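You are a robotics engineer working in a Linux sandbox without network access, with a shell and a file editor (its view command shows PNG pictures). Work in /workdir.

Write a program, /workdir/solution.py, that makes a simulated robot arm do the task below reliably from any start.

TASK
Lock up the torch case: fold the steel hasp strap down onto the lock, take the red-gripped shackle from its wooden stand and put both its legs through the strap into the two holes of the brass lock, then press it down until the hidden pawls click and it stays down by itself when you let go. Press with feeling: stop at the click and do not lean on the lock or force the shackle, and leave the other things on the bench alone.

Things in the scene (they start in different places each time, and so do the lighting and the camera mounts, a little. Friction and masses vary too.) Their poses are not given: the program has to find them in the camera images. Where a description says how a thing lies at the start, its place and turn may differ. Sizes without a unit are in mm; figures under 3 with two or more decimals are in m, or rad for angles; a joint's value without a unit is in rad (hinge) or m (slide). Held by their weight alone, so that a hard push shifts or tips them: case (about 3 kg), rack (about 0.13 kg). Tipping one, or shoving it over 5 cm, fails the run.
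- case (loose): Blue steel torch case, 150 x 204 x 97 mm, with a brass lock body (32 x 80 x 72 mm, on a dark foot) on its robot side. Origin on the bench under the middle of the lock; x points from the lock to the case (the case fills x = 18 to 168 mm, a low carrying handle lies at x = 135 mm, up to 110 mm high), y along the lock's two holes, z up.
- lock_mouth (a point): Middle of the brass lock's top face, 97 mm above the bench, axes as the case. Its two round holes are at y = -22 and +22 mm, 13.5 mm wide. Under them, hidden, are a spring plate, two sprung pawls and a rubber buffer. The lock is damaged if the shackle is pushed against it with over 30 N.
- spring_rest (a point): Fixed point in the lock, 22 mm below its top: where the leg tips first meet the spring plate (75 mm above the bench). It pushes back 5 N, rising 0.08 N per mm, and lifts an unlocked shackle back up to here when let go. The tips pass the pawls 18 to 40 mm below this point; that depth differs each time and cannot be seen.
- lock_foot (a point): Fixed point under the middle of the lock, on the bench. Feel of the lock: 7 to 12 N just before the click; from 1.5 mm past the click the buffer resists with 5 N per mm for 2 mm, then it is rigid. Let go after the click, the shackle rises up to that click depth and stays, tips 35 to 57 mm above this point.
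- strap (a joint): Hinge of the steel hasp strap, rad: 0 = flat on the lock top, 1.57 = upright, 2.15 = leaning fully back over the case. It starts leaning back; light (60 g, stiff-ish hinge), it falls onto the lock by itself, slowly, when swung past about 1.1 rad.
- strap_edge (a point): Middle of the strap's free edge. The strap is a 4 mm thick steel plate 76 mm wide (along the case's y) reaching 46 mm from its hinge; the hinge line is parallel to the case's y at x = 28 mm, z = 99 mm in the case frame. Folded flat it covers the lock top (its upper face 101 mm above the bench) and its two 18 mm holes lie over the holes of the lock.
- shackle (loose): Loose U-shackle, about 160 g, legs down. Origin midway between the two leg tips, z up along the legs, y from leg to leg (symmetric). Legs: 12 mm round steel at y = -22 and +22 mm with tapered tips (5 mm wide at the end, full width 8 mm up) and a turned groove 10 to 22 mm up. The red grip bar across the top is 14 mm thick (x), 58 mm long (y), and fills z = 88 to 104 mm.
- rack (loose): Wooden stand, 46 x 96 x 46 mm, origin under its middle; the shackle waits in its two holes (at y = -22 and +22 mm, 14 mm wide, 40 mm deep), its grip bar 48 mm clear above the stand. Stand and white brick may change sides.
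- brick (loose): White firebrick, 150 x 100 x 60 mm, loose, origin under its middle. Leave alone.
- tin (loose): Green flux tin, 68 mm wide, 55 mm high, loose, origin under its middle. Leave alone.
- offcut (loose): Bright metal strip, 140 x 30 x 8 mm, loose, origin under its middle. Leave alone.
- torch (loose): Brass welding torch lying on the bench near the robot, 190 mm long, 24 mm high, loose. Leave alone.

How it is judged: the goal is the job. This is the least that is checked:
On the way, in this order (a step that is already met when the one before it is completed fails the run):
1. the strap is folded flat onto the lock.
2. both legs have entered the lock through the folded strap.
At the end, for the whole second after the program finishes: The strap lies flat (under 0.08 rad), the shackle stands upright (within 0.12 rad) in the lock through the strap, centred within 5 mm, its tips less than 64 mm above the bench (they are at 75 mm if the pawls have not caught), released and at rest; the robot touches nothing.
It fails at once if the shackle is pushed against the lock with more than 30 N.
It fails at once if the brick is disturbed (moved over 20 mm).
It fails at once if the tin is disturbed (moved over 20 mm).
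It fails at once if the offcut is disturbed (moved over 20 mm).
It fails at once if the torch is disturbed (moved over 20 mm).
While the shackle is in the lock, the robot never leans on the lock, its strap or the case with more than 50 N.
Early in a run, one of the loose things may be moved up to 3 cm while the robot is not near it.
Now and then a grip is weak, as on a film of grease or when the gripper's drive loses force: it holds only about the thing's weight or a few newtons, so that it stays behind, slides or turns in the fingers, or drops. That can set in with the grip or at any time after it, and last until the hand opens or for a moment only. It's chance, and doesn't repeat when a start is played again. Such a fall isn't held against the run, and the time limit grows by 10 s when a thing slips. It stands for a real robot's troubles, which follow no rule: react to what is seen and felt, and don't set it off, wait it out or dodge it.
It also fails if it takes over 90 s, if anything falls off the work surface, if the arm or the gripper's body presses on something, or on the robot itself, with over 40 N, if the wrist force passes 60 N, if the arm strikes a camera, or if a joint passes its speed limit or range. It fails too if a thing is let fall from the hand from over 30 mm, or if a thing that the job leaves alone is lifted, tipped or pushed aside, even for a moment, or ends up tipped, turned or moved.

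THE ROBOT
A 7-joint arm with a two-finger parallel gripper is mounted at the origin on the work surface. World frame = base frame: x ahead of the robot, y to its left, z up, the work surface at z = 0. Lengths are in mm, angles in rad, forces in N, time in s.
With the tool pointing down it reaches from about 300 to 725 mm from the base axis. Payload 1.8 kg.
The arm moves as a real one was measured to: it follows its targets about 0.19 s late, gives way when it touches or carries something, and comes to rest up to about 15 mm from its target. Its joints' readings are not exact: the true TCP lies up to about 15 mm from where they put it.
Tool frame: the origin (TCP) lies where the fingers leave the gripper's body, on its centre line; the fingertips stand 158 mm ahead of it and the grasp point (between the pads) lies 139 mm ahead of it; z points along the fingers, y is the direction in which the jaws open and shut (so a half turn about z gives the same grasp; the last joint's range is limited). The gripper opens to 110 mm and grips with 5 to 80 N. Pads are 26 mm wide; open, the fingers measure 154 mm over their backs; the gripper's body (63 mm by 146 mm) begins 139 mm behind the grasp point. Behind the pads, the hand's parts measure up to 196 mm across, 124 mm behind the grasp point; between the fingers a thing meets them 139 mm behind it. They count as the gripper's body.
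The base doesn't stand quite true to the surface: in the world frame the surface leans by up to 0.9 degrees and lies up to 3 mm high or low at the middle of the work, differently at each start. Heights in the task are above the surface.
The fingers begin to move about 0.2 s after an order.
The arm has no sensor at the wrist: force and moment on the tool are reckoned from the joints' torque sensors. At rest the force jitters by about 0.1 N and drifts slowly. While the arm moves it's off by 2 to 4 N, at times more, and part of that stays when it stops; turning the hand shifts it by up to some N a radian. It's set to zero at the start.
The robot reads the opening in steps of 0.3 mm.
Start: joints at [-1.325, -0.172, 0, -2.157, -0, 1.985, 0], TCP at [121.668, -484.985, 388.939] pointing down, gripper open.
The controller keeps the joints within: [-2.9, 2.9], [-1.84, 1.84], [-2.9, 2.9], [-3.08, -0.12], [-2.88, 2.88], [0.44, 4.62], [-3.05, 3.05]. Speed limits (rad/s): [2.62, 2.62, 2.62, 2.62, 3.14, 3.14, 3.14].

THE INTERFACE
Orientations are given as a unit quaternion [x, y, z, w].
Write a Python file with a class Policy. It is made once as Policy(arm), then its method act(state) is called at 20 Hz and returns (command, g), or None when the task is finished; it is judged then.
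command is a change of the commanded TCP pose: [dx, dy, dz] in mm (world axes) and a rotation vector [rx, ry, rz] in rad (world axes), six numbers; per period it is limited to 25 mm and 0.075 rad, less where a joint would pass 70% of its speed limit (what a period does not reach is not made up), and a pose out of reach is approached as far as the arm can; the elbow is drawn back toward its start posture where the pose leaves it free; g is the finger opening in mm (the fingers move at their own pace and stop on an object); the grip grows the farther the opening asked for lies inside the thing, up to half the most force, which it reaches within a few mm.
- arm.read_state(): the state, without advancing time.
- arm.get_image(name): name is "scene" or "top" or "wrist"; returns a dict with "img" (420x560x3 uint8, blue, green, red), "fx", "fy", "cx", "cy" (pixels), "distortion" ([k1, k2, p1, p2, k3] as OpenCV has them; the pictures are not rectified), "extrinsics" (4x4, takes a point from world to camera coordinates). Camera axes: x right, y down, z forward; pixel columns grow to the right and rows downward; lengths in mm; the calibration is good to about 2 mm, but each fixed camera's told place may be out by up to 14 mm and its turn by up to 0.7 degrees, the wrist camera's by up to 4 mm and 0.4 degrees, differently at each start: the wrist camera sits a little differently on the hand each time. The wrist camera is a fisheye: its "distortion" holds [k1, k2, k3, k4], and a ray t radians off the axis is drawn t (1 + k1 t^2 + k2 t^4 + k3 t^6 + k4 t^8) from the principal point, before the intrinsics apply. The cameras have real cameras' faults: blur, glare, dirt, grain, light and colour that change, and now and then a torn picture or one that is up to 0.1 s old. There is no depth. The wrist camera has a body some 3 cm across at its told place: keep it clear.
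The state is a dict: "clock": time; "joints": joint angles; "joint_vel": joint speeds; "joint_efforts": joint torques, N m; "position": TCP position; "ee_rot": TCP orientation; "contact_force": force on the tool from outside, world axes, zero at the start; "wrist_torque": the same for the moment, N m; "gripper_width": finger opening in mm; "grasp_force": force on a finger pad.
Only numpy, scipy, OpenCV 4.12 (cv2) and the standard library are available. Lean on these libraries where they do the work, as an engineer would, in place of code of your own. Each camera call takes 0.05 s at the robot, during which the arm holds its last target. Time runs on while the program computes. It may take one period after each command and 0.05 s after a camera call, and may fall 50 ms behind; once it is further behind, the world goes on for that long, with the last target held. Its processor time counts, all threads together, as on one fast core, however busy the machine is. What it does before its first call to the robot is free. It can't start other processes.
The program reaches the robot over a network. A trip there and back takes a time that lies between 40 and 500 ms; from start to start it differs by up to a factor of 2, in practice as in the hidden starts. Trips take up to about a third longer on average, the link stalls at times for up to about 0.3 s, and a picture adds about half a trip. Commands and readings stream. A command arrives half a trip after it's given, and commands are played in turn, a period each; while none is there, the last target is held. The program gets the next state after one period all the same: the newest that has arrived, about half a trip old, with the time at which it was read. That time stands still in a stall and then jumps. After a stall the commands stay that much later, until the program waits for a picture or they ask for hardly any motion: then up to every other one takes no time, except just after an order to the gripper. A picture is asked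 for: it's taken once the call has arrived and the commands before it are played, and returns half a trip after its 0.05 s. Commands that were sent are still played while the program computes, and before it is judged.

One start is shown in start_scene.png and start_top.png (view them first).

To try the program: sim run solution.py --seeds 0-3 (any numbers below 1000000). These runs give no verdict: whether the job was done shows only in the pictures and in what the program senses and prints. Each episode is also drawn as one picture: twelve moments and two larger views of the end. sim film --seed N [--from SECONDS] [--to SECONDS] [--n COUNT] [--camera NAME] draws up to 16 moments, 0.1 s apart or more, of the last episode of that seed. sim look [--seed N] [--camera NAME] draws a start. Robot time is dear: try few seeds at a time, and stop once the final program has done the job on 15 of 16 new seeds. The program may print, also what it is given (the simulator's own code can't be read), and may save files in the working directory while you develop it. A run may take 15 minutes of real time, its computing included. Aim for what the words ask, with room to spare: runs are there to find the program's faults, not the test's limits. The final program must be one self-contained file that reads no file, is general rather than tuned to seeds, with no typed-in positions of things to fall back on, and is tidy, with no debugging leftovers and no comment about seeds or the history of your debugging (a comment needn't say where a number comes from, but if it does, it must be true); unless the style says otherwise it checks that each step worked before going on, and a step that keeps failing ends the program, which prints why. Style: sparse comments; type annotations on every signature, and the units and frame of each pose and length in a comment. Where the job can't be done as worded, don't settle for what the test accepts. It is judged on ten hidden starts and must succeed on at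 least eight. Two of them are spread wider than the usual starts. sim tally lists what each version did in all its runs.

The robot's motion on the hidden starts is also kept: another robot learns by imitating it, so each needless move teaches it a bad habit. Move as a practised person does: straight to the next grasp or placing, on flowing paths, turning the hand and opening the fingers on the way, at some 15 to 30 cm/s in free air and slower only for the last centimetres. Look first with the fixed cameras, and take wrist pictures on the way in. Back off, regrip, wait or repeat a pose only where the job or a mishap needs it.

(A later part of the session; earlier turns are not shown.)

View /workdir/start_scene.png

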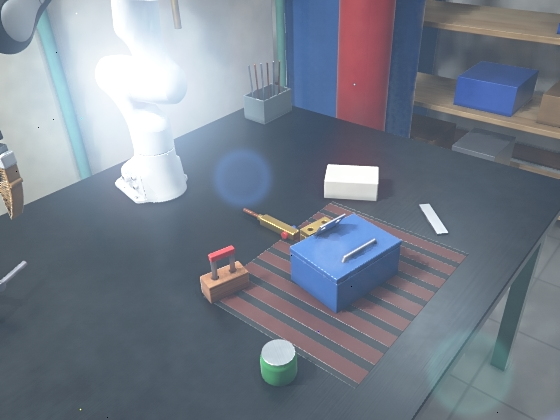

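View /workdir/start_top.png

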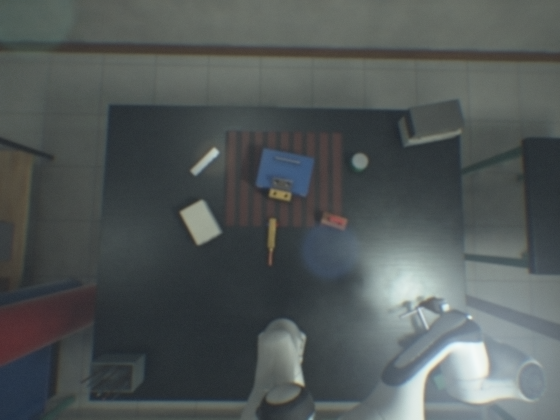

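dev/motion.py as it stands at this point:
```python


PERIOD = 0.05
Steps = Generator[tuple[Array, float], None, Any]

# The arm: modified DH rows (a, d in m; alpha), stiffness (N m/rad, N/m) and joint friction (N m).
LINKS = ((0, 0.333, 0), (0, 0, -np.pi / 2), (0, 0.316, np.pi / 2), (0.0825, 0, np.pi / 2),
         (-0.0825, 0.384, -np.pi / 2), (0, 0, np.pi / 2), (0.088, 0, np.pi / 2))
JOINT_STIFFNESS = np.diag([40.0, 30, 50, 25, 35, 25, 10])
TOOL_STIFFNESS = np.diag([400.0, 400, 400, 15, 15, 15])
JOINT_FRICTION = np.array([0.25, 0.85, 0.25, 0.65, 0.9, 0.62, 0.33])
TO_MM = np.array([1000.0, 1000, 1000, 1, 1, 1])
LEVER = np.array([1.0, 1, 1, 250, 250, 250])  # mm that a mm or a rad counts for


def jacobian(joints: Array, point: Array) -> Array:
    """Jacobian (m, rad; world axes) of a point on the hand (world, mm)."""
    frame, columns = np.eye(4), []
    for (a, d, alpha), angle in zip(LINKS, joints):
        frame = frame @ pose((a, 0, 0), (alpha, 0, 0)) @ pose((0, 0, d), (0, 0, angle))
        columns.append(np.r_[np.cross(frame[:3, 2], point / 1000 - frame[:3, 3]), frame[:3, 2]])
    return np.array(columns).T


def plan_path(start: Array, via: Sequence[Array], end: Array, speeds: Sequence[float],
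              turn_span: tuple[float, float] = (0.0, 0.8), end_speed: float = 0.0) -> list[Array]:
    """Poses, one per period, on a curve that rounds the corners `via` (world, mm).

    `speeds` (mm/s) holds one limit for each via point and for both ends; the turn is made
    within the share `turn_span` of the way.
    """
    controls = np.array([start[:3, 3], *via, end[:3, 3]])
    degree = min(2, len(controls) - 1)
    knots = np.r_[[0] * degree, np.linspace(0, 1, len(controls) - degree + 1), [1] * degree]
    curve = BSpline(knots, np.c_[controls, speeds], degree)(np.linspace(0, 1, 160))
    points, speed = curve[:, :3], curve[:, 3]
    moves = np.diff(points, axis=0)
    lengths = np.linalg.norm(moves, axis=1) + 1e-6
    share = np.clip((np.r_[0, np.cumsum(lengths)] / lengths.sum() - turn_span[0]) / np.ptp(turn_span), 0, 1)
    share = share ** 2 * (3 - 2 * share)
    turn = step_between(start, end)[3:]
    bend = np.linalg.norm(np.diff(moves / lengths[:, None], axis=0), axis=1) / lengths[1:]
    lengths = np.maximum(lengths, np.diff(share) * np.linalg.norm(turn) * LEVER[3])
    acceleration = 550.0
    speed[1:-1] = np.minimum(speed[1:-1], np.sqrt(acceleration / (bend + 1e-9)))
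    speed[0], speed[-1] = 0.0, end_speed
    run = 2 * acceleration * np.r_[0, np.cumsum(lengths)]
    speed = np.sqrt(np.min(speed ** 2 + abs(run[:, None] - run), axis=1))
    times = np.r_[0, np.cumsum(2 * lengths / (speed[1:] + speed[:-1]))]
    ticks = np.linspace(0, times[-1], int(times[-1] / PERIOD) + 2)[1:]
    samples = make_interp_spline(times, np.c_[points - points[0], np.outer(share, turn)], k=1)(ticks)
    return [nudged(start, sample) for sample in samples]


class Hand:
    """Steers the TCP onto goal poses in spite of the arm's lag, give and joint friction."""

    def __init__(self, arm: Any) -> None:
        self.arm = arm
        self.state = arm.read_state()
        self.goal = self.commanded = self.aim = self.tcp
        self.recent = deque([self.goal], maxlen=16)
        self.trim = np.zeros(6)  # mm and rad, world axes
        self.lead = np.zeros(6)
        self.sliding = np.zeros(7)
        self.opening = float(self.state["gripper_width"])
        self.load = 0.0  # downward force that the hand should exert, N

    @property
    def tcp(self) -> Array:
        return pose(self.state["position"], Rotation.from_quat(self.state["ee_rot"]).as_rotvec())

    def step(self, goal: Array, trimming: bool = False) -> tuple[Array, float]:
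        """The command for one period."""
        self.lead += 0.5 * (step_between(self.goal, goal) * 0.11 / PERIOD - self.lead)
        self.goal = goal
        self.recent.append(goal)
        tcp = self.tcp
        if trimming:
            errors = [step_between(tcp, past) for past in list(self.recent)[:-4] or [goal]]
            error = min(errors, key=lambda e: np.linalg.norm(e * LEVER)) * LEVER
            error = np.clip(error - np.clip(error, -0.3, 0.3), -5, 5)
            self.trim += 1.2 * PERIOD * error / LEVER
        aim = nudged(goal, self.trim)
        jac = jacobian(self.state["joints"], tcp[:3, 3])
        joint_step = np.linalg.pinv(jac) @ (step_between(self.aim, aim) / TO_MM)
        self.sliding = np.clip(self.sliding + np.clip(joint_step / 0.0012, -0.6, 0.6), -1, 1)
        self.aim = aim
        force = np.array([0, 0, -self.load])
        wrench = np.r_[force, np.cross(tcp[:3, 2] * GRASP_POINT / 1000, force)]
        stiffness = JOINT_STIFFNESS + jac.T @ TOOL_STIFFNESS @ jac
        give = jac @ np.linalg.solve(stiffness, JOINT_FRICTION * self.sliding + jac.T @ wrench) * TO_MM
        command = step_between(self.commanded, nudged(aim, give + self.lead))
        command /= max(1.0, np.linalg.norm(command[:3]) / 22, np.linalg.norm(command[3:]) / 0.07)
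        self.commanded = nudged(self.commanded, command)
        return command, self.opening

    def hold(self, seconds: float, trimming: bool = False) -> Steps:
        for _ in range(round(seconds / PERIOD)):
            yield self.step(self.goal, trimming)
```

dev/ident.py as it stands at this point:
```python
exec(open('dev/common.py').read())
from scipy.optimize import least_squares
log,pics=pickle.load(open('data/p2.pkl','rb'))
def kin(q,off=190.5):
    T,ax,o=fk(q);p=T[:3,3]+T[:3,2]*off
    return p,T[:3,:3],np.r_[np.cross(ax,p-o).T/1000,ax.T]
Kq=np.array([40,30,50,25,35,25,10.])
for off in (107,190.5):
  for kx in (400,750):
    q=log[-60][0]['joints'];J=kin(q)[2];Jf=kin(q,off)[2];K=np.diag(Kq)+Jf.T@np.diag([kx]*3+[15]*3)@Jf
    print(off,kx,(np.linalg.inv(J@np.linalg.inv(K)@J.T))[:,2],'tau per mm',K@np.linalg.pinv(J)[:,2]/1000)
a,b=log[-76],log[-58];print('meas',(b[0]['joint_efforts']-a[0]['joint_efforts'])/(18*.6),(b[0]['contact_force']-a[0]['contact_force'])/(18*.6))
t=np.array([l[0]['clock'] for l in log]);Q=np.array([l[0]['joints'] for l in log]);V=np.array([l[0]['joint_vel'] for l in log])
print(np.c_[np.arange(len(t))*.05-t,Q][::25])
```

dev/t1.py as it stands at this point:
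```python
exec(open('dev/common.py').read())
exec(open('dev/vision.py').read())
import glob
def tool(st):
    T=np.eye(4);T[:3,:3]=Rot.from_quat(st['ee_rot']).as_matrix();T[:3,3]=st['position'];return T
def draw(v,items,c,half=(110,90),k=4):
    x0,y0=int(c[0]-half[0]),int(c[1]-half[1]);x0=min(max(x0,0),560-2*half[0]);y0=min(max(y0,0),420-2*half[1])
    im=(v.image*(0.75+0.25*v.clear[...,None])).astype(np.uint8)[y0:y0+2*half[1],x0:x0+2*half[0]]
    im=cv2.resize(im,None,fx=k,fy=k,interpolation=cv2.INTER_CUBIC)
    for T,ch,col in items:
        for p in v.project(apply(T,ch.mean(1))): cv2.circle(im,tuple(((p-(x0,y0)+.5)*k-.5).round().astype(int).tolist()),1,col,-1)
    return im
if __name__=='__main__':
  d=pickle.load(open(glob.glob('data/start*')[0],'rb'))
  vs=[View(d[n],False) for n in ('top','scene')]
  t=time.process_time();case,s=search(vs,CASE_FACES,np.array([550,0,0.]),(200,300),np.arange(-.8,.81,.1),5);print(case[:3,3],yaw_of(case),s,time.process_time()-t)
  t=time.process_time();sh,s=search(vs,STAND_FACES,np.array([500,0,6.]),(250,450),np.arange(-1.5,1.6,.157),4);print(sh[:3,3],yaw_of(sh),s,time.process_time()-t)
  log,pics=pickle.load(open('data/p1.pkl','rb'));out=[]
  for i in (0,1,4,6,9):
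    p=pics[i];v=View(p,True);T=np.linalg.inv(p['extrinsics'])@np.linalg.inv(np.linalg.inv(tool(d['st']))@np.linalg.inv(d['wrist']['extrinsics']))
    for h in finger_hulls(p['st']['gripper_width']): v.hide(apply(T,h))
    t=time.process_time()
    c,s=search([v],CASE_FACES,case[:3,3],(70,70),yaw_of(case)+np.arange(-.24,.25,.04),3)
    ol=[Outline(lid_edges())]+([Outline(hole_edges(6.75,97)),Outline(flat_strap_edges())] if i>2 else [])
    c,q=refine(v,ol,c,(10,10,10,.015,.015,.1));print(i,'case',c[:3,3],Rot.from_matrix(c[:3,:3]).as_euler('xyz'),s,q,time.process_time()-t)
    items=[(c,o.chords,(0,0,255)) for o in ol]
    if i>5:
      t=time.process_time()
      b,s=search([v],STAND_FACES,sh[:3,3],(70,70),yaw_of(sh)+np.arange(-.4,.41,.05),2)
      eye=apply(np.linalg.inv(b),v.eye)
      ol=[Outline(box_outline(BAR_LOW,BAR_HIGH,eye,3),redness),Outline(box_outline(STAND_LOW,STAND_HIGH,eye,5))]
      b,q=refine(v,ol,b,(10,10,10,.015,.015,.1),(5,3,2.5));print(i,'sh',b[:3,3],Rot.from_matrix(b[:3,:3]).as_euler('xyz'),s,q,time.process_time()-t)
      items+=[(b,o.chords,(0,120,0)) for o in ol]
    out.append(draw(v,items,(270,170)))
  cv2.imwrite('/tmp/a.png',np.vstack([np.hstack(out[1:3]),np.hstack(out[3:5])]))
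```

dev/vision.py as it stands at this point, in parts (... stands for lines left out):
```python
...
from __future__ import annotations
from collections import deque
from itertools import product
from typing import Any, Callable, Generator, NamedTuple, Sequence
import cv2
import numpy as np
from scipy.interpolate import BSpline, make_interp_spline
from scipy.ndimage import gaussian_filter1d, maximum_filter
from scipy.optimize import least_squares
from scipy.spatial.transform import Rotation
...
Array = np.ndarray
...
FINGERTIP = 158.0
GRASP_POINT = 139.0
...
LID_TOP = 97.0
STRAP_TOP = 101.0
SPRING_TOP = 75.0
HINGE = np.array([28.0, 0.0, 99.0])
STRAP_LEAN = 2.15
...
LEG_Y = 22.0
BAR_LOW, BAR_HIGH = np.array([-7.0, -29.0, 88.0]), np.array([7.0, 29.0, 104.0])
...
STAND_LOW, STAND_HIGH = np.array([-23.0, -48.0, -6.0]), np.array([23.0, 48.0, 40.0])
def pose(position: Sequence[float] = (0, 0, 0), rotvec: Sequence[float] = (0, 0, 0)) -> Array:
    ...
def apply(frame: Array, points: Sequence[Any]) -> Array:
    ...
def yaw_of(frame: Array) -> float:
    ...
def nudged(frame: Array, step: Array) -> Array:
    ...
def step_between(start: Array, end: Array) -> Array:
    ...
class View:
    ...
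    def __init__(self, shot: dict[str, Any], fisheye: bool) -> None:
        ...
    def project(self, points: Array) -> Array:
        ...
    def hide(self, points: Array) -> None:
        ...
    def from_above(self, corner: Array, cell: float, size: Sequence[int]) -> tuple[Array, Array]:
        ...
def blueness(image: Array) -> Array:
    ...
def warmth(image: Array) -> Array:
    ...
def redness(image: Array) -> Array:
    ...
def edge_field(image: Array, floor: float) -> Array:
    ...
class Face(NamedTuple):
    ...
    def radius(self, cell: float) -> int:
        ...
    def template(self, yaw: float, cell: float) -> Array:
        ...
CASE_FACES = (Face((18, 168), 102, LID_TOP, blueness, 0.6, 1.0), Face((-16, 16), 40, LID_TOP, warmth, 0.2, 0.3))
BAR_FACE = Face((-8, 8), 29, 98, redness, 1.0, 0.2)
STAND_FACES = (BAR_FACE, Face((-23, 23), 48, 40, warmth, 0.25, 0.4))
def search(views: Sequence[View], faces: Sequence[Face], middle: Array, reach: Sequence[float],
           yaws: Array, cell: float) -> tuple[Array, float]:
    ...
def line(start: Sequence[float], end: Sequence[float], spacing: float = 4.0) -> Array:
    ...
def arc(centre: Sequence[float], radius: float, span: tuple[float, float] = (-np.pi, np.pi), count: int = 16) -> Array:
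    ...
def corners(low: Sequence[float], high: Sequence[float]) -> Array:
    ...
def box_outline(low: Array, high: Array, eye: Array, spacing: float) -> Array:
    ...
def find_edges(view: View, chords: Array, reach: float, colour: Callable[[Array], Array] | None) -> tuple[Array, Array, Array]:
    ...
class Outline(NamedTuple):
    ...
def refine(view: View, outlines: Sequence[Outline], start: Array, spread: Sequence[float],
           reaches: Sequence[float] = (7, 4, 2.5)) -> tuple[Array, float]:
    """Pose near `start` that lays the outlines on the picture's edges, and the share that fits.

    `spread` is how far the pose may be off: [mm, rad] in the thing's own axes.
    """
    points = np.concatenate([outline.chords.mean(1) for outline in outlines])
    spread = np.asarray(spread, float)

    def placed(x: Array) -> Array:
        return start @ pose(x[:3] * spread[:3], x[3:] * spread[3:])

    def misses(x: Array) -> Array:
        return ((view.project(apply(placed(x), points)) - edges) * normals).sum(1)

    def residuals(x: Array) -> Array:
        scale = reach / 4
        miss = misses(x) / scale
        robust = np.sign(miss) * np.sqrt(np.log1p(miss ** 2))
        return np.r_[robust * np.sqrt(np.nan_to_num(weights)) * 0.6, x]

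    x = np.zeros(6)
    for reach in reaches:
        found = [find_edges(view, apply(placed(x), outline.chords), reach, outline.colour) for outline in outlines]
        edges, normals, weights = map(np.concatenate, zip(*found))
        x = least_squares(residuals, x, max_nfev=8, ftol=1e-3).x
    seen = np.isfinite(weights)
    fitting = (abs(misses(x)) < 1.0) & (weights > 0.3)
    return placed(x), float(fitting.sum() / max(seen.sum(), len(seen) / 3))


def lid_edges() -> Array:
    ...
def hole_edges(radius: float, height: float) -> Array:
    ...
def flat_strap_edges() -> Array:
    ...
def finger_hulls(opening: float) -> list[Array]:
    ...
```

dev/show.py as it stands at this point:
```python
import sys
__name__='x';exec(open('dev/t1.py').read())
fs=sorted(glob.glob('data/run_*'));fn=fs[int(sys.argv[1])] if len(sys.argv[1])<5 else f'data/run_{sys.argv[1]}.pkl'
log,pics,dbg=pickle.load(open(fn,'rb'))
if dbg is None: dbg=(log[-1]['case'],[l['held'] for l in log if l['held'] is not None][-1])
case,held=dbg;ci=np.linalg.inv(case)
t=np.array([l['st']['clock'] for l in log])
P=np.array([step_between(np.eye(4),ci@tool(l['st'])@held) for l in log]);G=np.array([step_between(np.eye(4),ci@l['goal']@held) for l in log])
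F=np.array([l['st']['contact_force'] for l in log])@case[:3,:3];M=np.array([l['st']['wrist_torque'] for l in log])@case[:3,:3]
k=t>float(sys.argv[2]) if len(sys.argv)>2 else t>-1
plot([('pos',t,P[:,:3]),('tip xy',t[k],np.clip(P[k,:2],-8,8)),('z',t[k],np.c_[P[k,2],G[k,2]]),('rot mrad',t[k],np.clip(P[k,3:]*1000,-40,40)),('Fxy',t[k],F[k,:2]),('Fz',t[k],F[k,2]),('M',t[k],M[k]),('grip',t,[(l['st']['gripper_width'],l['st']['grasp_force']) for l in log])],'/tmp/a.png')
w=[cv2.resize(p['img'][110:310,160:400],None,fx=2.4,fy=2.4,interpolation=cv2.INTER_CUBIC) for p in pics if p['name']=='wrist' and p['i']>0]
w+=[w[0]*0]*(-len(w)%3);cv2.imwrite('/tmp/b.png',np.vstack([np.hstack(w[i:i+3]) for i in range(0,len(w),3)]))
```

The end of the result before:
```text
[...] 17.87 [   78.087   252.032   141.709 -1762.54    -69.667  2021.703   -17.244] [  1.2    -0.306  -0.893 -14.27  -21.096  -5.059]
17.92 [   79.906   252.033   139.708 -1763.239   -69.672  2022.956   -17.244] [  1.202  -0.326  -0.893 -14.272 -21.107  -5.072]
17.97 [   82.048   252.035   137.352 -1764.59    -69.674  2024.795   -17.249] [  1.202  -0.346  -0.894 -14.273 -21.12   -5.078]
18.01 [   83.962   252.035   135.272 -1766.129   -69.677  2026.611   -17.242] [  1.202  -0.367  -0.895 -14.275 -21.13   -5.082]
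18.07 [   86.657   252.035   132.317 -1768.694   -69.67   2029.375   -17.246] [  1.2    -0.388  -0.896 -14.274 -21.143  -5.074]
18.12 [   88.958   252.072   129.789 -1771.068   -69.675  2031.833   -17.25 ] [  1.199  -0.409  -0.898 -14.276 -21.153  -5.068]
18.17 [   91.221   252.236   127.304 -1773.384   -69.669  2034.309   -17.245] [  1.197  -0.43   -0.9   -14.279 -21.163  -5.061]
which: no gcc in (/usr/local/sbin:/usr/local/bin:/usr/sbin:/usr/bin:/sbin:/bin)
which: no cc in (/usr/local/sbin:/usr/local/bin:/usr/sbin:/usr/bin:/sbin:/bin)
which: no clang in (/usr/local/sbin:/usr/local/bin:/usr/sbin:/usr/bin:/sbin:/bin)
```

```bash
cd /workdir; python3 - <<'E'
s=open('dev/motion.py').read()
s=s.replace("""        joint_step = np.linalg.pinv(jac) @ (step_between(self.aim, aim) / TO_MM)
        self.sliding = np.clip(self.sliding + np.clip(joint_step / 0.0012, -0.6, 0.6), -1, 1)
""","""        inverse = np.linalg.pinv(jac)
        elbow_return = -ELBOW_RETURN * self.state["joints"][2] * (np.eye(7) - inverse @ jac)[2]
        joint_step = inverse @ (step_between(self.aim, aim) / TO_MM) + elbow_return
        self.sliding = np.clip(self.sliding + np.clip(joint_step / REVERSAL, -0.6, 0.6), -1, 1)
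""").replace("self.trim += 1.2 *","self.trim += TRIM_RATE *").replace("* 0.11 /","* LEAD /").replace("TO_MM = ","ELBOW_RETURN = 0.026  # share per period\nREVERSAL = 0.0012\nTRIM_RATE = 1.2\nLEAD = 0.11\nTO_MM = ")
s=s.replace("[0.25, 0.85, 0.25, 0.65, 0.9, 0.62, 0.33]","[0.45, 0.8, 0.4, 0.8, 0.85, 0.6, 0.33]")
open('dev/motion.py','w').write(s)
E
cat > dev/offline.py <<'E'
exec(open('dev/common.py').read());exec(open('dev/vision.py').read());exec(open('dev/motion.py').read())
import sys
def kin(q):
    T,ax,o=fk(q);T[:3,3]+=T[:3,2]*190.5
    return T,np.r_[np.cross(ax,T[:3,3]-o).T/1000,ax.T]
def ikstep(q,T,g=0):
    P,J=kin(q);Ji=np.linalg.pinv(J);return q+Ji@(step_between(P,T)/TO_MM)-g*q[2]*(np.eye(7)-Ji@J)[2]
class Fake:
    def __init__(s,rng,T):
        q=np.array([0,0,0,-2.1,0,2.1,0.])
        for i in range(40): q=ikstep(q,T,.8)
        s.q=q.copy();s.qd=q.copy();s.T=T.copy();s.v=np.zeros(7)
        s.f=np.array([.55,.88,.5,.9,.95,.67,.37])*rng.uniform(.75,1.25,7);s.f[[0,2]]*=rng.uniform(.6,1.4);s.fz=rng.uniform(-1,3.5);s.k=rng.uniform(.9,1.1)
        s.nd=rng.integers(4,9);s.buf=deque([s.q.copy()]*s.nd,maxlen=s.nd);s.lag=rng.uniform(.6,1)
    def read_state(s):
        q=s.buf[0];T,_=kin(q);return dict(joints=q,position=T[:3,3],ee_rot=Rot.from_matrix(T[:3,:3]).as_quat(),gripper_width=50)
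    def tick(s,c=None):
        if c is not None: s.T=nudged(s.T,c);s.qd=ikstep(ikstep(s.qd,s.T,.026),s.T)
        _,J=kin(s.q);A=J[:3].T@J[:3];B=J[3:].T@J[3:];K=s.k*(JOINT_STIFFNESS+400*A+15*B);M=(np.diag([.6,.8,.4,.4,.12,.12,.08])+2.5*A)/.05
        D=(np.diag([4,6,5,5,3,2,1.])+37*A+2*B)*s.lag+K*.05+M
        b=K@(s.qd-s.q)-J[2]*s.fz+M@s.v;v=s.v.copy()
        for it in range(12):
            for k in range(7):
                r=b[k]-D[k]@v+D[k,k]*v[k];v[k]=np.sign(r)*max(abs(r)-s.f[k],0)/D[k,k]
        s.v=v;s.q=s.q+v*.05;s.buf.append(s.q.copy())
DOWN=pose(rotvec=(np.pi,0,0));held=pose((0,0,237))@DOWN;hi=np.linalg.inv(held)
def trial(seed,corr=5,hover=135,vd=30,trace=None):
    rng=np.random.default_rng(seed)
    sh=pose((rng.uniform(400,540),rng.choice([-1,1])*rng.uniform(180,300),6),(0,0,rng.uniform(-.7,.7)));case=pose((rng.uniform(480,620),rng.uniform(-120,120),0),(0,0,rng.uniform(-.35,.35)))
    a=Fake(rng,sh@hi);h=Hand(a)
    def do(g,t):
        a.tick(h.step(g,t)[0]);h.state=a.read_state()
    end=case@pose((0,0,hover))@hi
    for g in plan_path(h.goal,[(sh@pose((0,0,z))@hi)[:3,3] for z in (50,145)],end,(80,150,220,220),(.3,.95)): do(g,False)
    for i in range(3): do(end,False)
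    for i in range(a.nd+3): a.tick()
    h.state=a.read_state();h.recent.extend([h.goal]*16)
    case=case@pose(rng.normal(0,corr,3)*(1,1,.5),rng.normal(0,1,3)*(.005,.005,.015));ci=np.linalg.inv(case)
    at=lambda z:case@pose((0,0,z))@hi
    path=plan_path(h.goal,[at(hover-10)[:3,3]],at(115),(60,50,vd),(0,.8),vd)+[at(z) for z in np.arange(115-vd*.05,70,-vd*.05)]
    for n,g in enumerate(path):
        do(g,True);e=step_between(np.eye(4),ci@kin(a.q)[0]@held)
        if trace is not None: trace.append(e*LEVER)
        if e[2]<97: break
    return np.r_[np.hypot(*e[:2]),np.hypot(*e[3:5])*1e3,abs(e[5])*1e3,n*.05,e[:2]]
F0=JOINT_FRICTION.copy()
def cfg(c):
    g=globals();g.update(REVERSAL=c.get('rev',.0012),TRIM_RATE=c.get('k',1.2),LEAD=c.get('lead',.11),JOINT_FRICTION=F0*c.get('f',1))
    R=np.array([trial(s,hover=c.get('hover',135),vd=c.get('vd',25)) for s in range(30)])
    return f"{c} med {np.median(R[:,:4],0)} p90 {np.percentile(R[:,:3],90,0)} max {R[:,:3].max(0)} mean {R[:,4:].mean(0)} sd {R[:,4:].std(0)}"
if __name__=='__main__':
    from multiprocessing import Pool
    for r in Pool(4).map(cfg,eval(sys.argv[1])): print(r)
E
export OMP_NUM_THREADS=1; time python3 dev/offline.py "[{},dict(f=0),dict(f=.7),dict(f=1.15),dict(k=0),dict(k=2),dict(rev=.0004),dict(rev=.003),dict(lead=0),dict(vd=15),dict(hover=150),dict(f=.7,k=2)]"
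```

```text
multiprocessing.pool.RemoteTraceback: 
"""
Traceback (most recent call last):
  File "/workdir/dev/offline.py", line 49, in cfg
    R=np.array([trial(s,hover=c.get('hover',135),vd=c.get('vd',25)) for s in range(30)])
                ~~~~~^^^^^^^^^^^^^^^^^^^^^^^^^^^^^^^^^^^^^^^^^^^^^^
  File "/workdir/dev/offline.py", line 30, in trial
    a=Fake(rng,sh@hi);h=Hand(a)
  File "/workdir/dev/offline.py", line 14, in __init__
    s.nd=rng.integers(4,9);s.buf=deque([s.q.copy()]*s.nd,maxlen=s.nd);s.lag=rng.uniform(.6,1)
                                 ~~~~~^^^^^^^^^^^^^^^^^^^^^^^^^^^^^^^
TypeError: an integer is required
"""

The above exception was the direct cause of the following exception:

Traceback (most recent call last):
  File "/workdir/dev/offline.py", line 53, in <module>
    for r in Pool(4).map(cfg,eval(sys.argv[1])): print(r)
             ~~~~~~~~~~~^^^^^^^^^^^^^^^^^^^^^^^
TypeError: an integer is required

real	0m1.374s
user	0m1.316s
sys	0m0.336s
```

```bash
cd /workdir; sed -i 's/s.nd=rng.integers(4,9)/s.nd=int(rng.integers(4,9))/' dev/offline.py;export OMP_NUM_THREADS=1; time python3 dev/offline.py "[{},dict(f=0),dict(f=.7),dict(f=1.15),dict(k=0),dict(k=2),dict(rev=.0004),dict(rev=.003),dict(lead=0),dict(vd=15),dict(hover=150),dict(f=.7,k=2)]"
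```

```text
{} med [1.468 2.714 2.807 1.2  ] p90 [2.246 4.254 4.528] max [ 3.184  6.321 11.612] mean [-1.09   0.016] sd [0.814 0.984]
{'f': 0} med [1.927 6.717 2.769 1.35 ] p90 [ 2.867 11.209  6.985] max [ 3.364 17.271  9.248] mean [-1.195 -0.188] sd [1.164 1.114]
{'f': 0.7} med [1.496 2.405 2.497 1.25 ] p90 [2.34  4.555 4.147] max [2.88  5.635 6.81 ] mean [-1.148  0.105] sd [0.774 0.704]
{'f': 1.15} med [1.605 2.806 2.242 1.2  ] p90 [3.086 5.551 7.281] max [ 3.616  8.13  13.709] mean [-1.03   0.136] sd [0.984 1.288]
{'k': 0} med [1.401 6.766 1.715 1.15 ] p90 [2.897 9.975 4.556] max [ 3.925 12.094 11.557] mean [-1.336 -0.117] sd [1.096 0.742]
{'k': 2} med [1.333 2.668 2.602 1.25 ] p90 [2.168 4.98  6.031] max [ 3.062  6.222 17.374] mean [-0.508  0.1  ] sd [0.889 1.119]
{'rev': 0.0004} med [1.401 2.488 1.927 1.2  ] p90 [2.395 3.455 4.172] max [ 3.248  5.022 10.003] mean [-1.09   0.088] sd [0.829 0.96 ]
{'rev': 0.003} med [1.595 2.79  2.736 1.2  ] p90 [2.926 5.639 6.347] max [4.09  9.788 8.533] mean [-1.126 -0.179] sd [0.909 1.13 ]
{'lead': 0} med [1.002 2.459 0.599 1.3  ] p90 [2.356 5.958 2.442] max [3.949 8.873 3.703] mean [-0.934 -0.092] sd [0.905 0.703]
{'vd': 15} med [0.8   1.858 1.542 1.8  ] p90 [1.692 3.2   3.869] max [2.258 5.086 7.53 ] mean [-0.496  0.079] sd [0.449 0.762]
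{'hover': 150} med [0.892 1.908 1.778 1.6  ] p90 [1.334 3.101 4.582] max [2.087 3.413 8.299] mean [-0.529  0.031] sd [0.466 0.694]
{'f': 0.7, 'k': 2} med [0.73  2.155 1.439 1.3  ] p90 [1.5   4.898 6.483] max [ 2.12   7.122 11.237] mean [-0.331  0.07 ] sd [0.589 0.693]

real	0m58.819s
user	3m42.255s
sys	0m0.303s
```

```bash
cd /workdir; sed -i 's/-self.load\]/1.3 - self.load]/' dev/motion.py; export OMP_NUM_THREADS=1; time python3 dev/offline.py "[dict(f=f,k=k,lead=l,rev=.0006,hover=140,vd=22) for f in (.7,.9) for k in (1.4,2) for l in (0,.05,.1)]"
```

```text
{'f': 0.7, 'k': 1.4, 'lead': 0, 'rev': 0.0006, 'hover': 140, 'vd': 22} med [0.664 1.987 1.011 1.7  ] p90 [1.242 4.141 2.243] max [1.877 5.165 4.182] mean [-0.348  0.028] sd [0.426 0.648]
{'f': 0.7, 'k': 1.4, 'lead': 0.05, 'rev': 0.0006, 'hover': 140, 'vd': 22} med [0.681 1.859 1.229 1.65 ] p90 [1.135 3.772 2.263] max [1.394 4.746 3.069] mean [-0.416  0.044] sd [0.372 0.524]
{'f': 0.7, 'k': 1.4, 'lead': 0.1, 'rev': 0.0006, 'hover': 140, 'vd': 22} med [0.746 1.674 1.362 1.6  ] p90 [1.362 3.595 4.13 ] max [1.964 5.314 6.344] mean [-0.514  0.05 ] sd [0.404 0.557]
{'f': 0.7, 'k': 2, 'lead': 0, 'rev': 0.0006, 'hover': 140, 'vd': 22} med [0.874 3.508 1.007 1.7  ] p90 [1.488 4.979 2.557] max [1.87  7.04  4.694] mean [ 0.057 -0.004] sd [0.604 0.731]
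{'f': 0.7, 'k': 2, 'lead': 0.05, 'rev': 0.0006, 'hover': 140, 'vd': 22} med [0.765 2.448 0.974 1.65 ] p90 [1.178 4.508 2.129] max [1.257 4.875 3.615] mean [0.035 0.049] sd [0.542 0.604]
{'f': 0.7, 'k': 2, 'lead': 0.1, 'rev': 0.0006, 'hover': 140, 'vd': 22} med [0.573 1.969 1.069 1.6  ] p90 [1.093 4.218 5.426] max [1.322 8.098 8.961] mean [0.003 0.046] sd [0.429 0.568]
{'f': 0.9, 'k': 1.4, 'lead': 0, 'rev': 0.0006, 'hover': 140, 'vd': 22} med [0.712 1.65  0.654 1.65 ] p90 [0.988 3.39  1.58 ] max [1.296 4.517 4.735] mean [-0.391 -0.01 ] sd [0.349 0.492]
{'f': 0.9, 'k': 1.4, 'lead': 0.05, 'rev': 0.0006, 'hover': 140, 'vd': 22} med [0.663 1.54  0.993 1.6  ] p90 [0.952 2.704 1.624] max [1.933 4.546 1.79 ] mean [-0.421  0.048] sd [0.373 0.503]
{'f': 0.9, 'k': 1.4, 'lead': 0.1, 'rev': 0.0006, 'hover': 140, 'vd': 22} med [0.727 1.384 1.396 1.55 ] p90 [1.316 2.891 3.785] max [2.112 4.82  8.225] mean [-0.468  0.082] sd [0.447 0.627]
{'f': 0.9, 'k': 2, 'lead': 0, 'rev': 0.0006, 'hover': 140, 'vd': 22} med [0.494 2.003 0.698 1.65 ] p90 [0.976 4.706 1.692] max [1.409 5.866 4.892] mean [-0.082 -0.032] sd [0.386 0.55 ]
{'f': 0.9, 'k': 2, 'lead': 0.05, 'rev': 0.0006, 'hover': 140, 'vd': 22} med [0.548 1.679 1.008 1.6  ] p90 [0.981 3.751 1.491] max [1.578 7.549 1.844] mean [-0.068  0.038] sd [0.363 0.565]
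{'f': 0.9, 'k': 2, 'lead': 0.1, 'rev': 0.0006, 'hover': 140, 'vd': 22} med [0.475 1.529 1.038 1.55 ] p90 [0.948 2.581 3.934] max [1.471 6.362 9.243] mean [0.059 0.07 ] sd [0.364 0.519]

real	0m57.976s
user	3m40.341s
sys	0m0.442s
```

```bash
cd /workdir; python3 - <<'E'
s=open('dev/motion.py').read()
s=s.replace("[0.45, 0.8, 0.4, 0.8, 0.85, 0.6, 0.33]","[0.4, 0.7, 0.35, 0.7, 0.72, 0.52, 0.28]").replace("REVERSAL = 0.0012","REVERSAL = 0.0006").replace("RATE = 1.2","RATE = 1.7").replace("LEAD = 0.11","LEAD = 0.06")
open('dev/motion.py','w').write(s)
s=open('dev/vision.py').read()
s=s.replace("reaches: Sequence[float] = (7, 4, 2.5))","reaches: Sequence[float] = (7, 4, 2.5), pivot: Array = np.zeros(3))").replace("start @ pose(x[:3] * spread[:3], x[3:] * spread[3:])","start @ pose(pivot + x[:3] * spread[:3], x[3:] * spread[3:]) @ pose(-pivot)")
s+='''

def leg_edges(eye: Array) -> Array:
    """Edge samples on the outline of the legs as seen from `eye` (shackle frame, mm)."""
    edges = []
    for y in (-LEG_Y, LEG_Y):
        bearing = np.arctan2(eye[1] - y, eye[0])
        for side in (-6, 6):
            across = (-side * np.sin(bearing), y + side * np.cos(bearing))
            edges.append(line((*across, 24), (*across, 78), 6))
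        edges.append(arc((0, y, 8), 6, (bearing - 1.2, bearing + 1.2), 10))
    return np.concatenate(edges)
'''
open('dev/vision.py','w').write(s)
E
cat > dev/t3.py <<'E'
__name__='x';exec(open('dev/t1.py').read())
log,pics,(case,held)=pickle.load(open(sorted(glob.glob('data/run_*'))[0],'rb'))
inv=np.linalg.inv
M=pics[2]['extrinsics']@tool(log[0]['st']);print(inv(M))
out=[]
for p in pics[5:8]:
    v=View(p,True);tcp=inv(v.extrinsics)@M;b=tcp@held;eye=apply(inv(b),v.eye)
    ol=[Outline(box_outline(BAR_LOW,BAR_HIGH,eye,3),redness),Outline(leg_edges(eye))]
    b,q=refine(v,ol,b,(4,4,3,.005,.04,.02),(5,3,2),np.array([0,0,96.]))
    print(step_between(pose(rotvec=(np.pi,0,0)),inv(tcp)@b),q)
    c,q=refine(v,[Outline(lid_edges())],case,(10,10,10,.015,.015,.1));print('  case',step_between(case,c),q)
    out.append(draw(v,[(b,o.chords,(0,255,0)) for o in ol]+[(c,np.r_[lid_edges(),hole_edges(9,101),hole_edges(6.75,97),flat_strap_edges()],(0,255,255))],(270,215),(55,50),8))
p=pics[4];v=View(p,True);b=pose((463.848,-315.658,3.753),(0,0,-.428));eye=apply(inv(b),v.eye)
out.append(draw(v,[(b,np.r_[box_outline(BAR_LOW,BAR_HIGH,eye,3),box_outline(STAND_LOW,STAND_HIGH,eye,5)],(0,255,0))],(280,200),(55,50),8))
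cv2.imwrite('/tmp/a.png',cv2.convertScaleAbs(np.vstack([np.hstack(out[:2]),np.hstack(out[2:])]),alpha=1.5))
E
python3 dev/t3.py
```

View /tmp/a.png

```text
[[  0.     -0.974  -0.228  74.685]
 [  1.      0.      0.      7.315]
 [ -0.     -0.228   0.974 -62.794]
 [  0.      0.      0.      1.   ]]
[ -8.302  -3.577 237.07   -0.     -0.016   0.009] 0.45614035087719296
  case [ 0.594 -0.171 -0.837 -0.004 -0.005 -0.   ] 0.9615384615384616
[ -3.458  -2.671 237.077  -0.004   0.033   0.002] 0.6228070175438597
  case [ 0.202  0.696 -0.841 -0.002 -0.004  0.002] 0.9326923076923077
[ -9.193  -3.465 239.108   0.     -0.015  -0.003] 0.6140350877192983
  case [-0.609  0.599 -1.373 -0.001 -0.004  0.005] 0.9326923076923077
```

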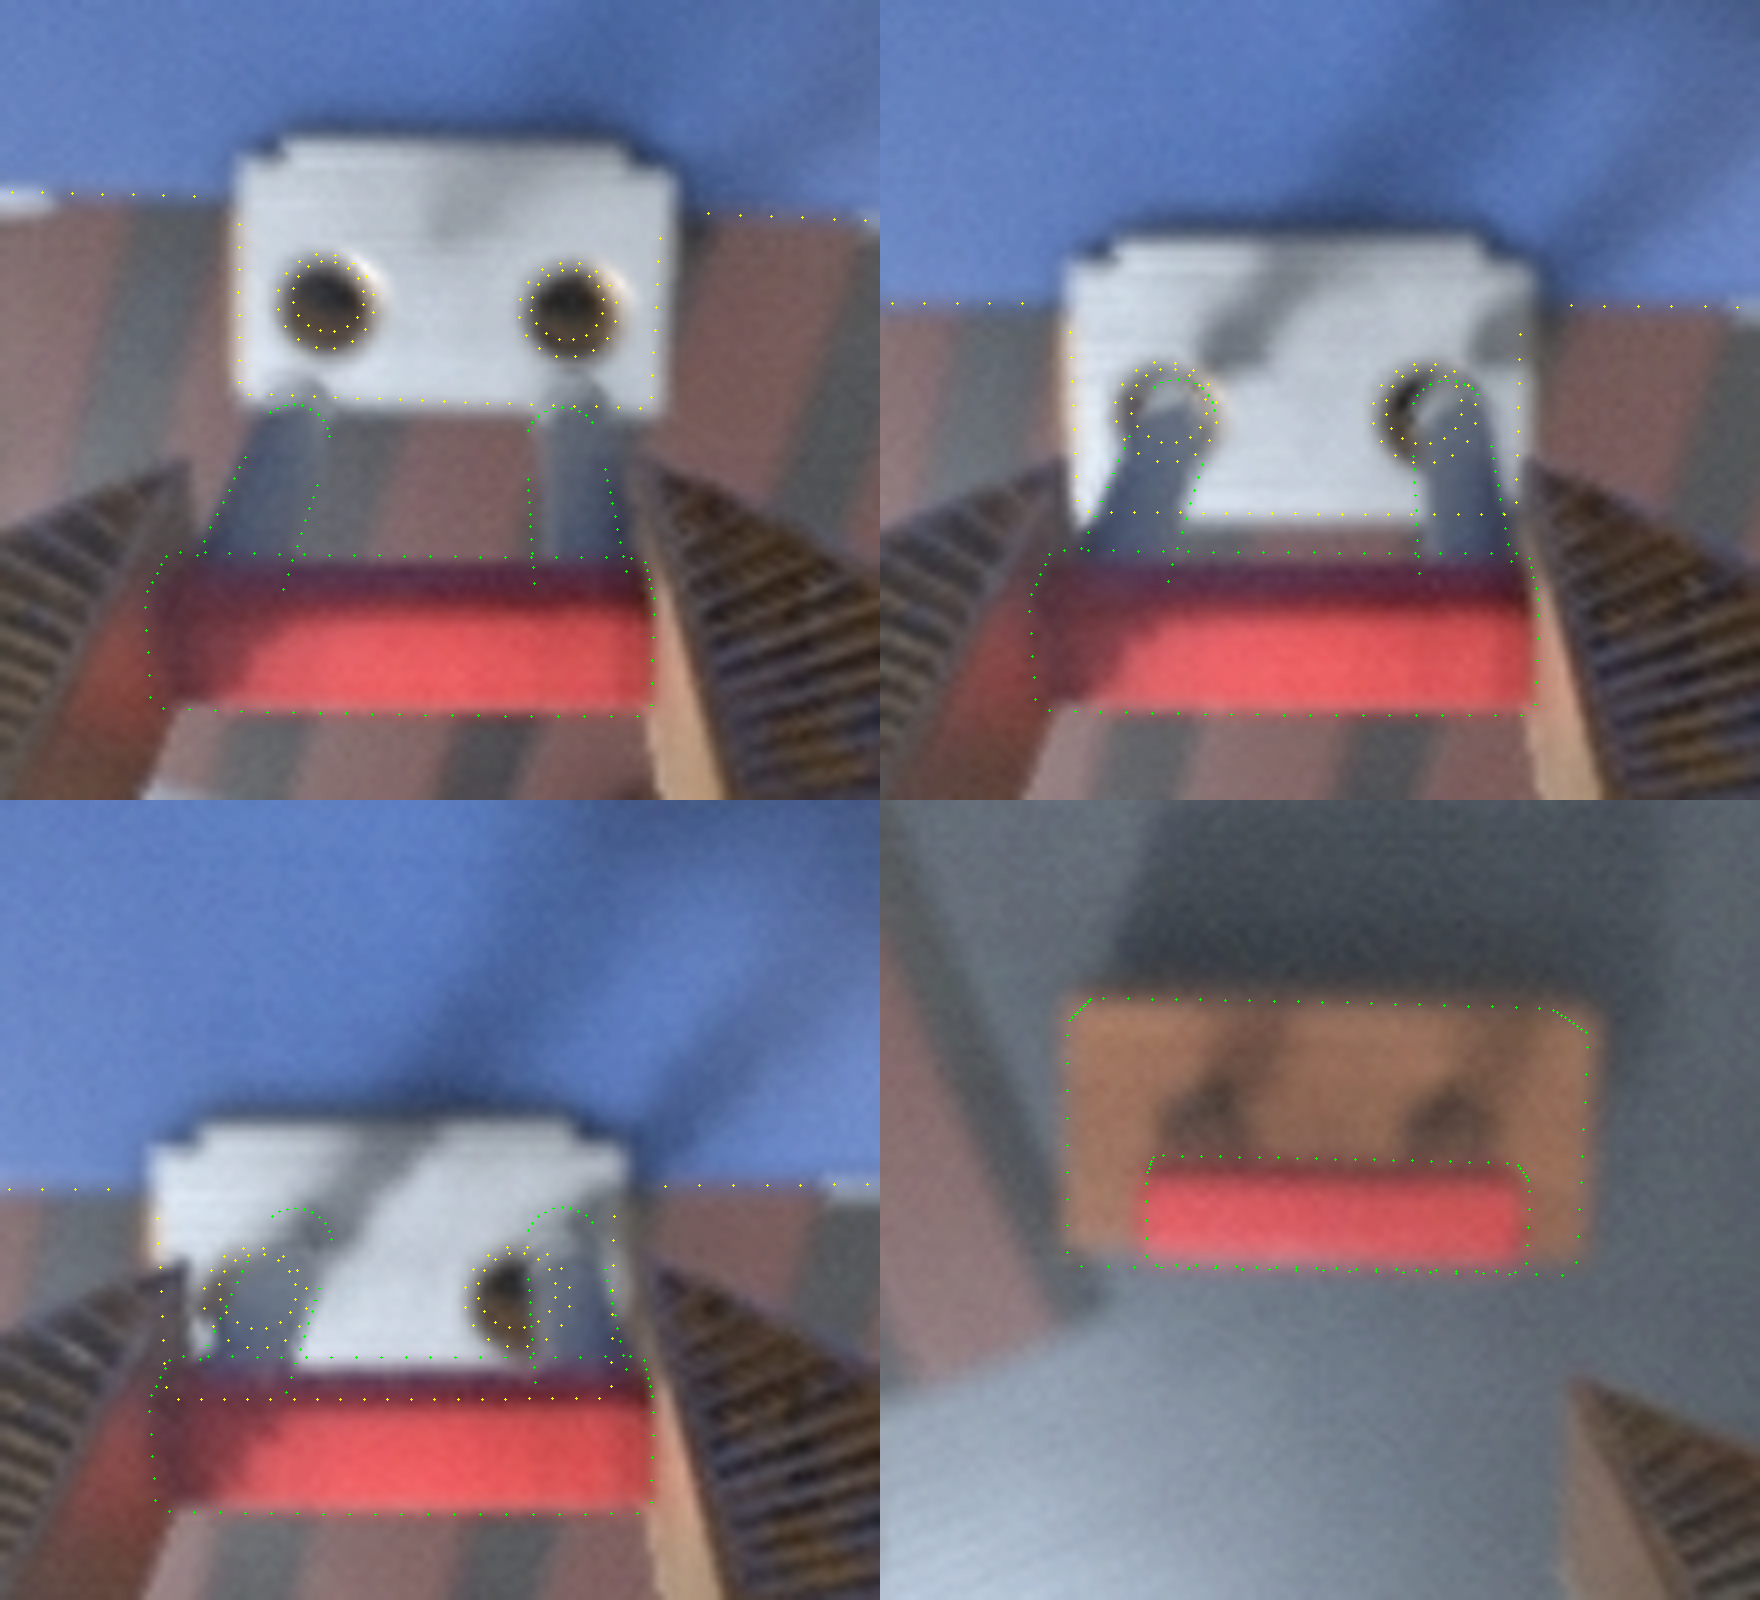

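```bash
cd /workdir; cat > dev/t4.py <<'E'
__name__='x';exec(open('dev/t1.py').read())
inv=np.linalg.inv
log,pics,(case,held)=pickle.load(open(sorted(glob.glob('data/run_*'))[0],'rb'))
M=pics[2]['extrinsics']@tool(log[0]['st'])
l1,p1=pickle.load(open('data/p1.pkl','rb'))
for P,c0 in ((pics[3:],case),(p1,pose((528,-25,5),(0,0,-.3)))):
  for p in P:
    if p['name']!='wrist':continue
    v=View(p,True);tcp=inv(v.extrinsics)@M
    for h in finger_hulls(p['st']['gripper_width']): v.hide(apply(tcp,h))
    c,s=search([v],CASE_FACES,c0[:3,3],(40,40),[yaw_of(c0)],3)
    for k in range(2): c,q=refine(v,[Outline(lid_edges())],c,(10,10,10,.05,.05,.1),pivot=np.array([90,0,97.]))
    print(apply(c,(0,0,97)),Rot.from_matrix(c[:3,:3]).as_euler('xyz'),round(q,2),apply(inv(c),v.eye))
out=[]
for p in (pics[2],pics[3],pics[5],p1[1],p1[6],pickle.load(open(glob.glob('data/start*')[0],'rb'))['wrist']):
    v=View(p,True);tcp=inv(v.extrinsics)@M;w=p.get('st',{'gripper_width':110.4})['gripper_width']/2
    ch=np.concatenate([np.r_[line((8,s*w,158),(-8,s*w,158),2),line((-8,s*w,158),(-13,s*w,60)),line((8,s*w,158),(13,s*w,60)),line((8,s*w,158),(13,s*(w+26),60))] for s in (-1,1)])
    out.append(draw(v,[(tcp,ch,(0,255,0))],(268,255),(110,55),4))
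cv2.imwrite('/tmp/a.png',np.vstack([np.hstack(out[i:i+2]) for i in (0,2,4)]))
E
python3 dev/t4.py
```

View /tmp/a.png

```text
[613.132 124.22   94.471] [-0.01  -0.019  0.264] 0.92 [ 77.353  39.781 411.128]
[602.623 102.811 101.647] [-0.021  0.029  0.293] 0.83 [-209.653 -397.265  363.073]
[612.644 125.17   93.213] [-0.04  -0.029  0.256] 0.97 [ 82.344 -18.783 427.668]
[612.559 125.555  93.681] [-0.029 -0.022  0.258] 0.95 [ 85.758 -14.464 404.632]
[611.854 125.231  93.163] [-0.025 -0.021  0.261] 0.94 [ 88.367 -13.58  399.477]
[612.847 124.404  93.74 ] [-0.019 -0.024  0.259] 0.94 [ 77.912  -9.023 436.404]
[527.623 -17.469 104.054] [-0.011  0.002 -0.299] 0.84 [121.327  -5.372 402.657]
[527.694 -16.707 104.71 ] [-0.024  0.009 -0.302] 0.89 [126.755  -5.057 401.499]
[528.656 -35.337 103.451] [ 0.02   0.    -0.295] 0.93 [151.419  23.227 335.207]
[529.344 -33.715 103.234] [ 0.003 -0.006 -0.298] 0.86 [ 86.808  21.451 333.625]
[528.319 -34.895 108.911] [ 0.021  0.002 -0.292] 0.84 [ 75.563  24.394 355.257]
[528.128 -39.04  103.642] [ 0.003  0.004 -0.291] 0.89 [ 40.465 -81.823 371.324]
[528.591 -38.991 103.229] [ 0.002 -0.001 -0.296] 0.88 [ 34.638 -86.927 370.701]
[528.63  -38.63  101.156] [ 0.015 -0.014 -0.291] 0.87 [ 32.303 -84.199 340.673]
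[528.723 -38.603 101.755] [ 0.012 -0.01  -0.291] 0.9 [ 30.523 -77.49  345.537]
```

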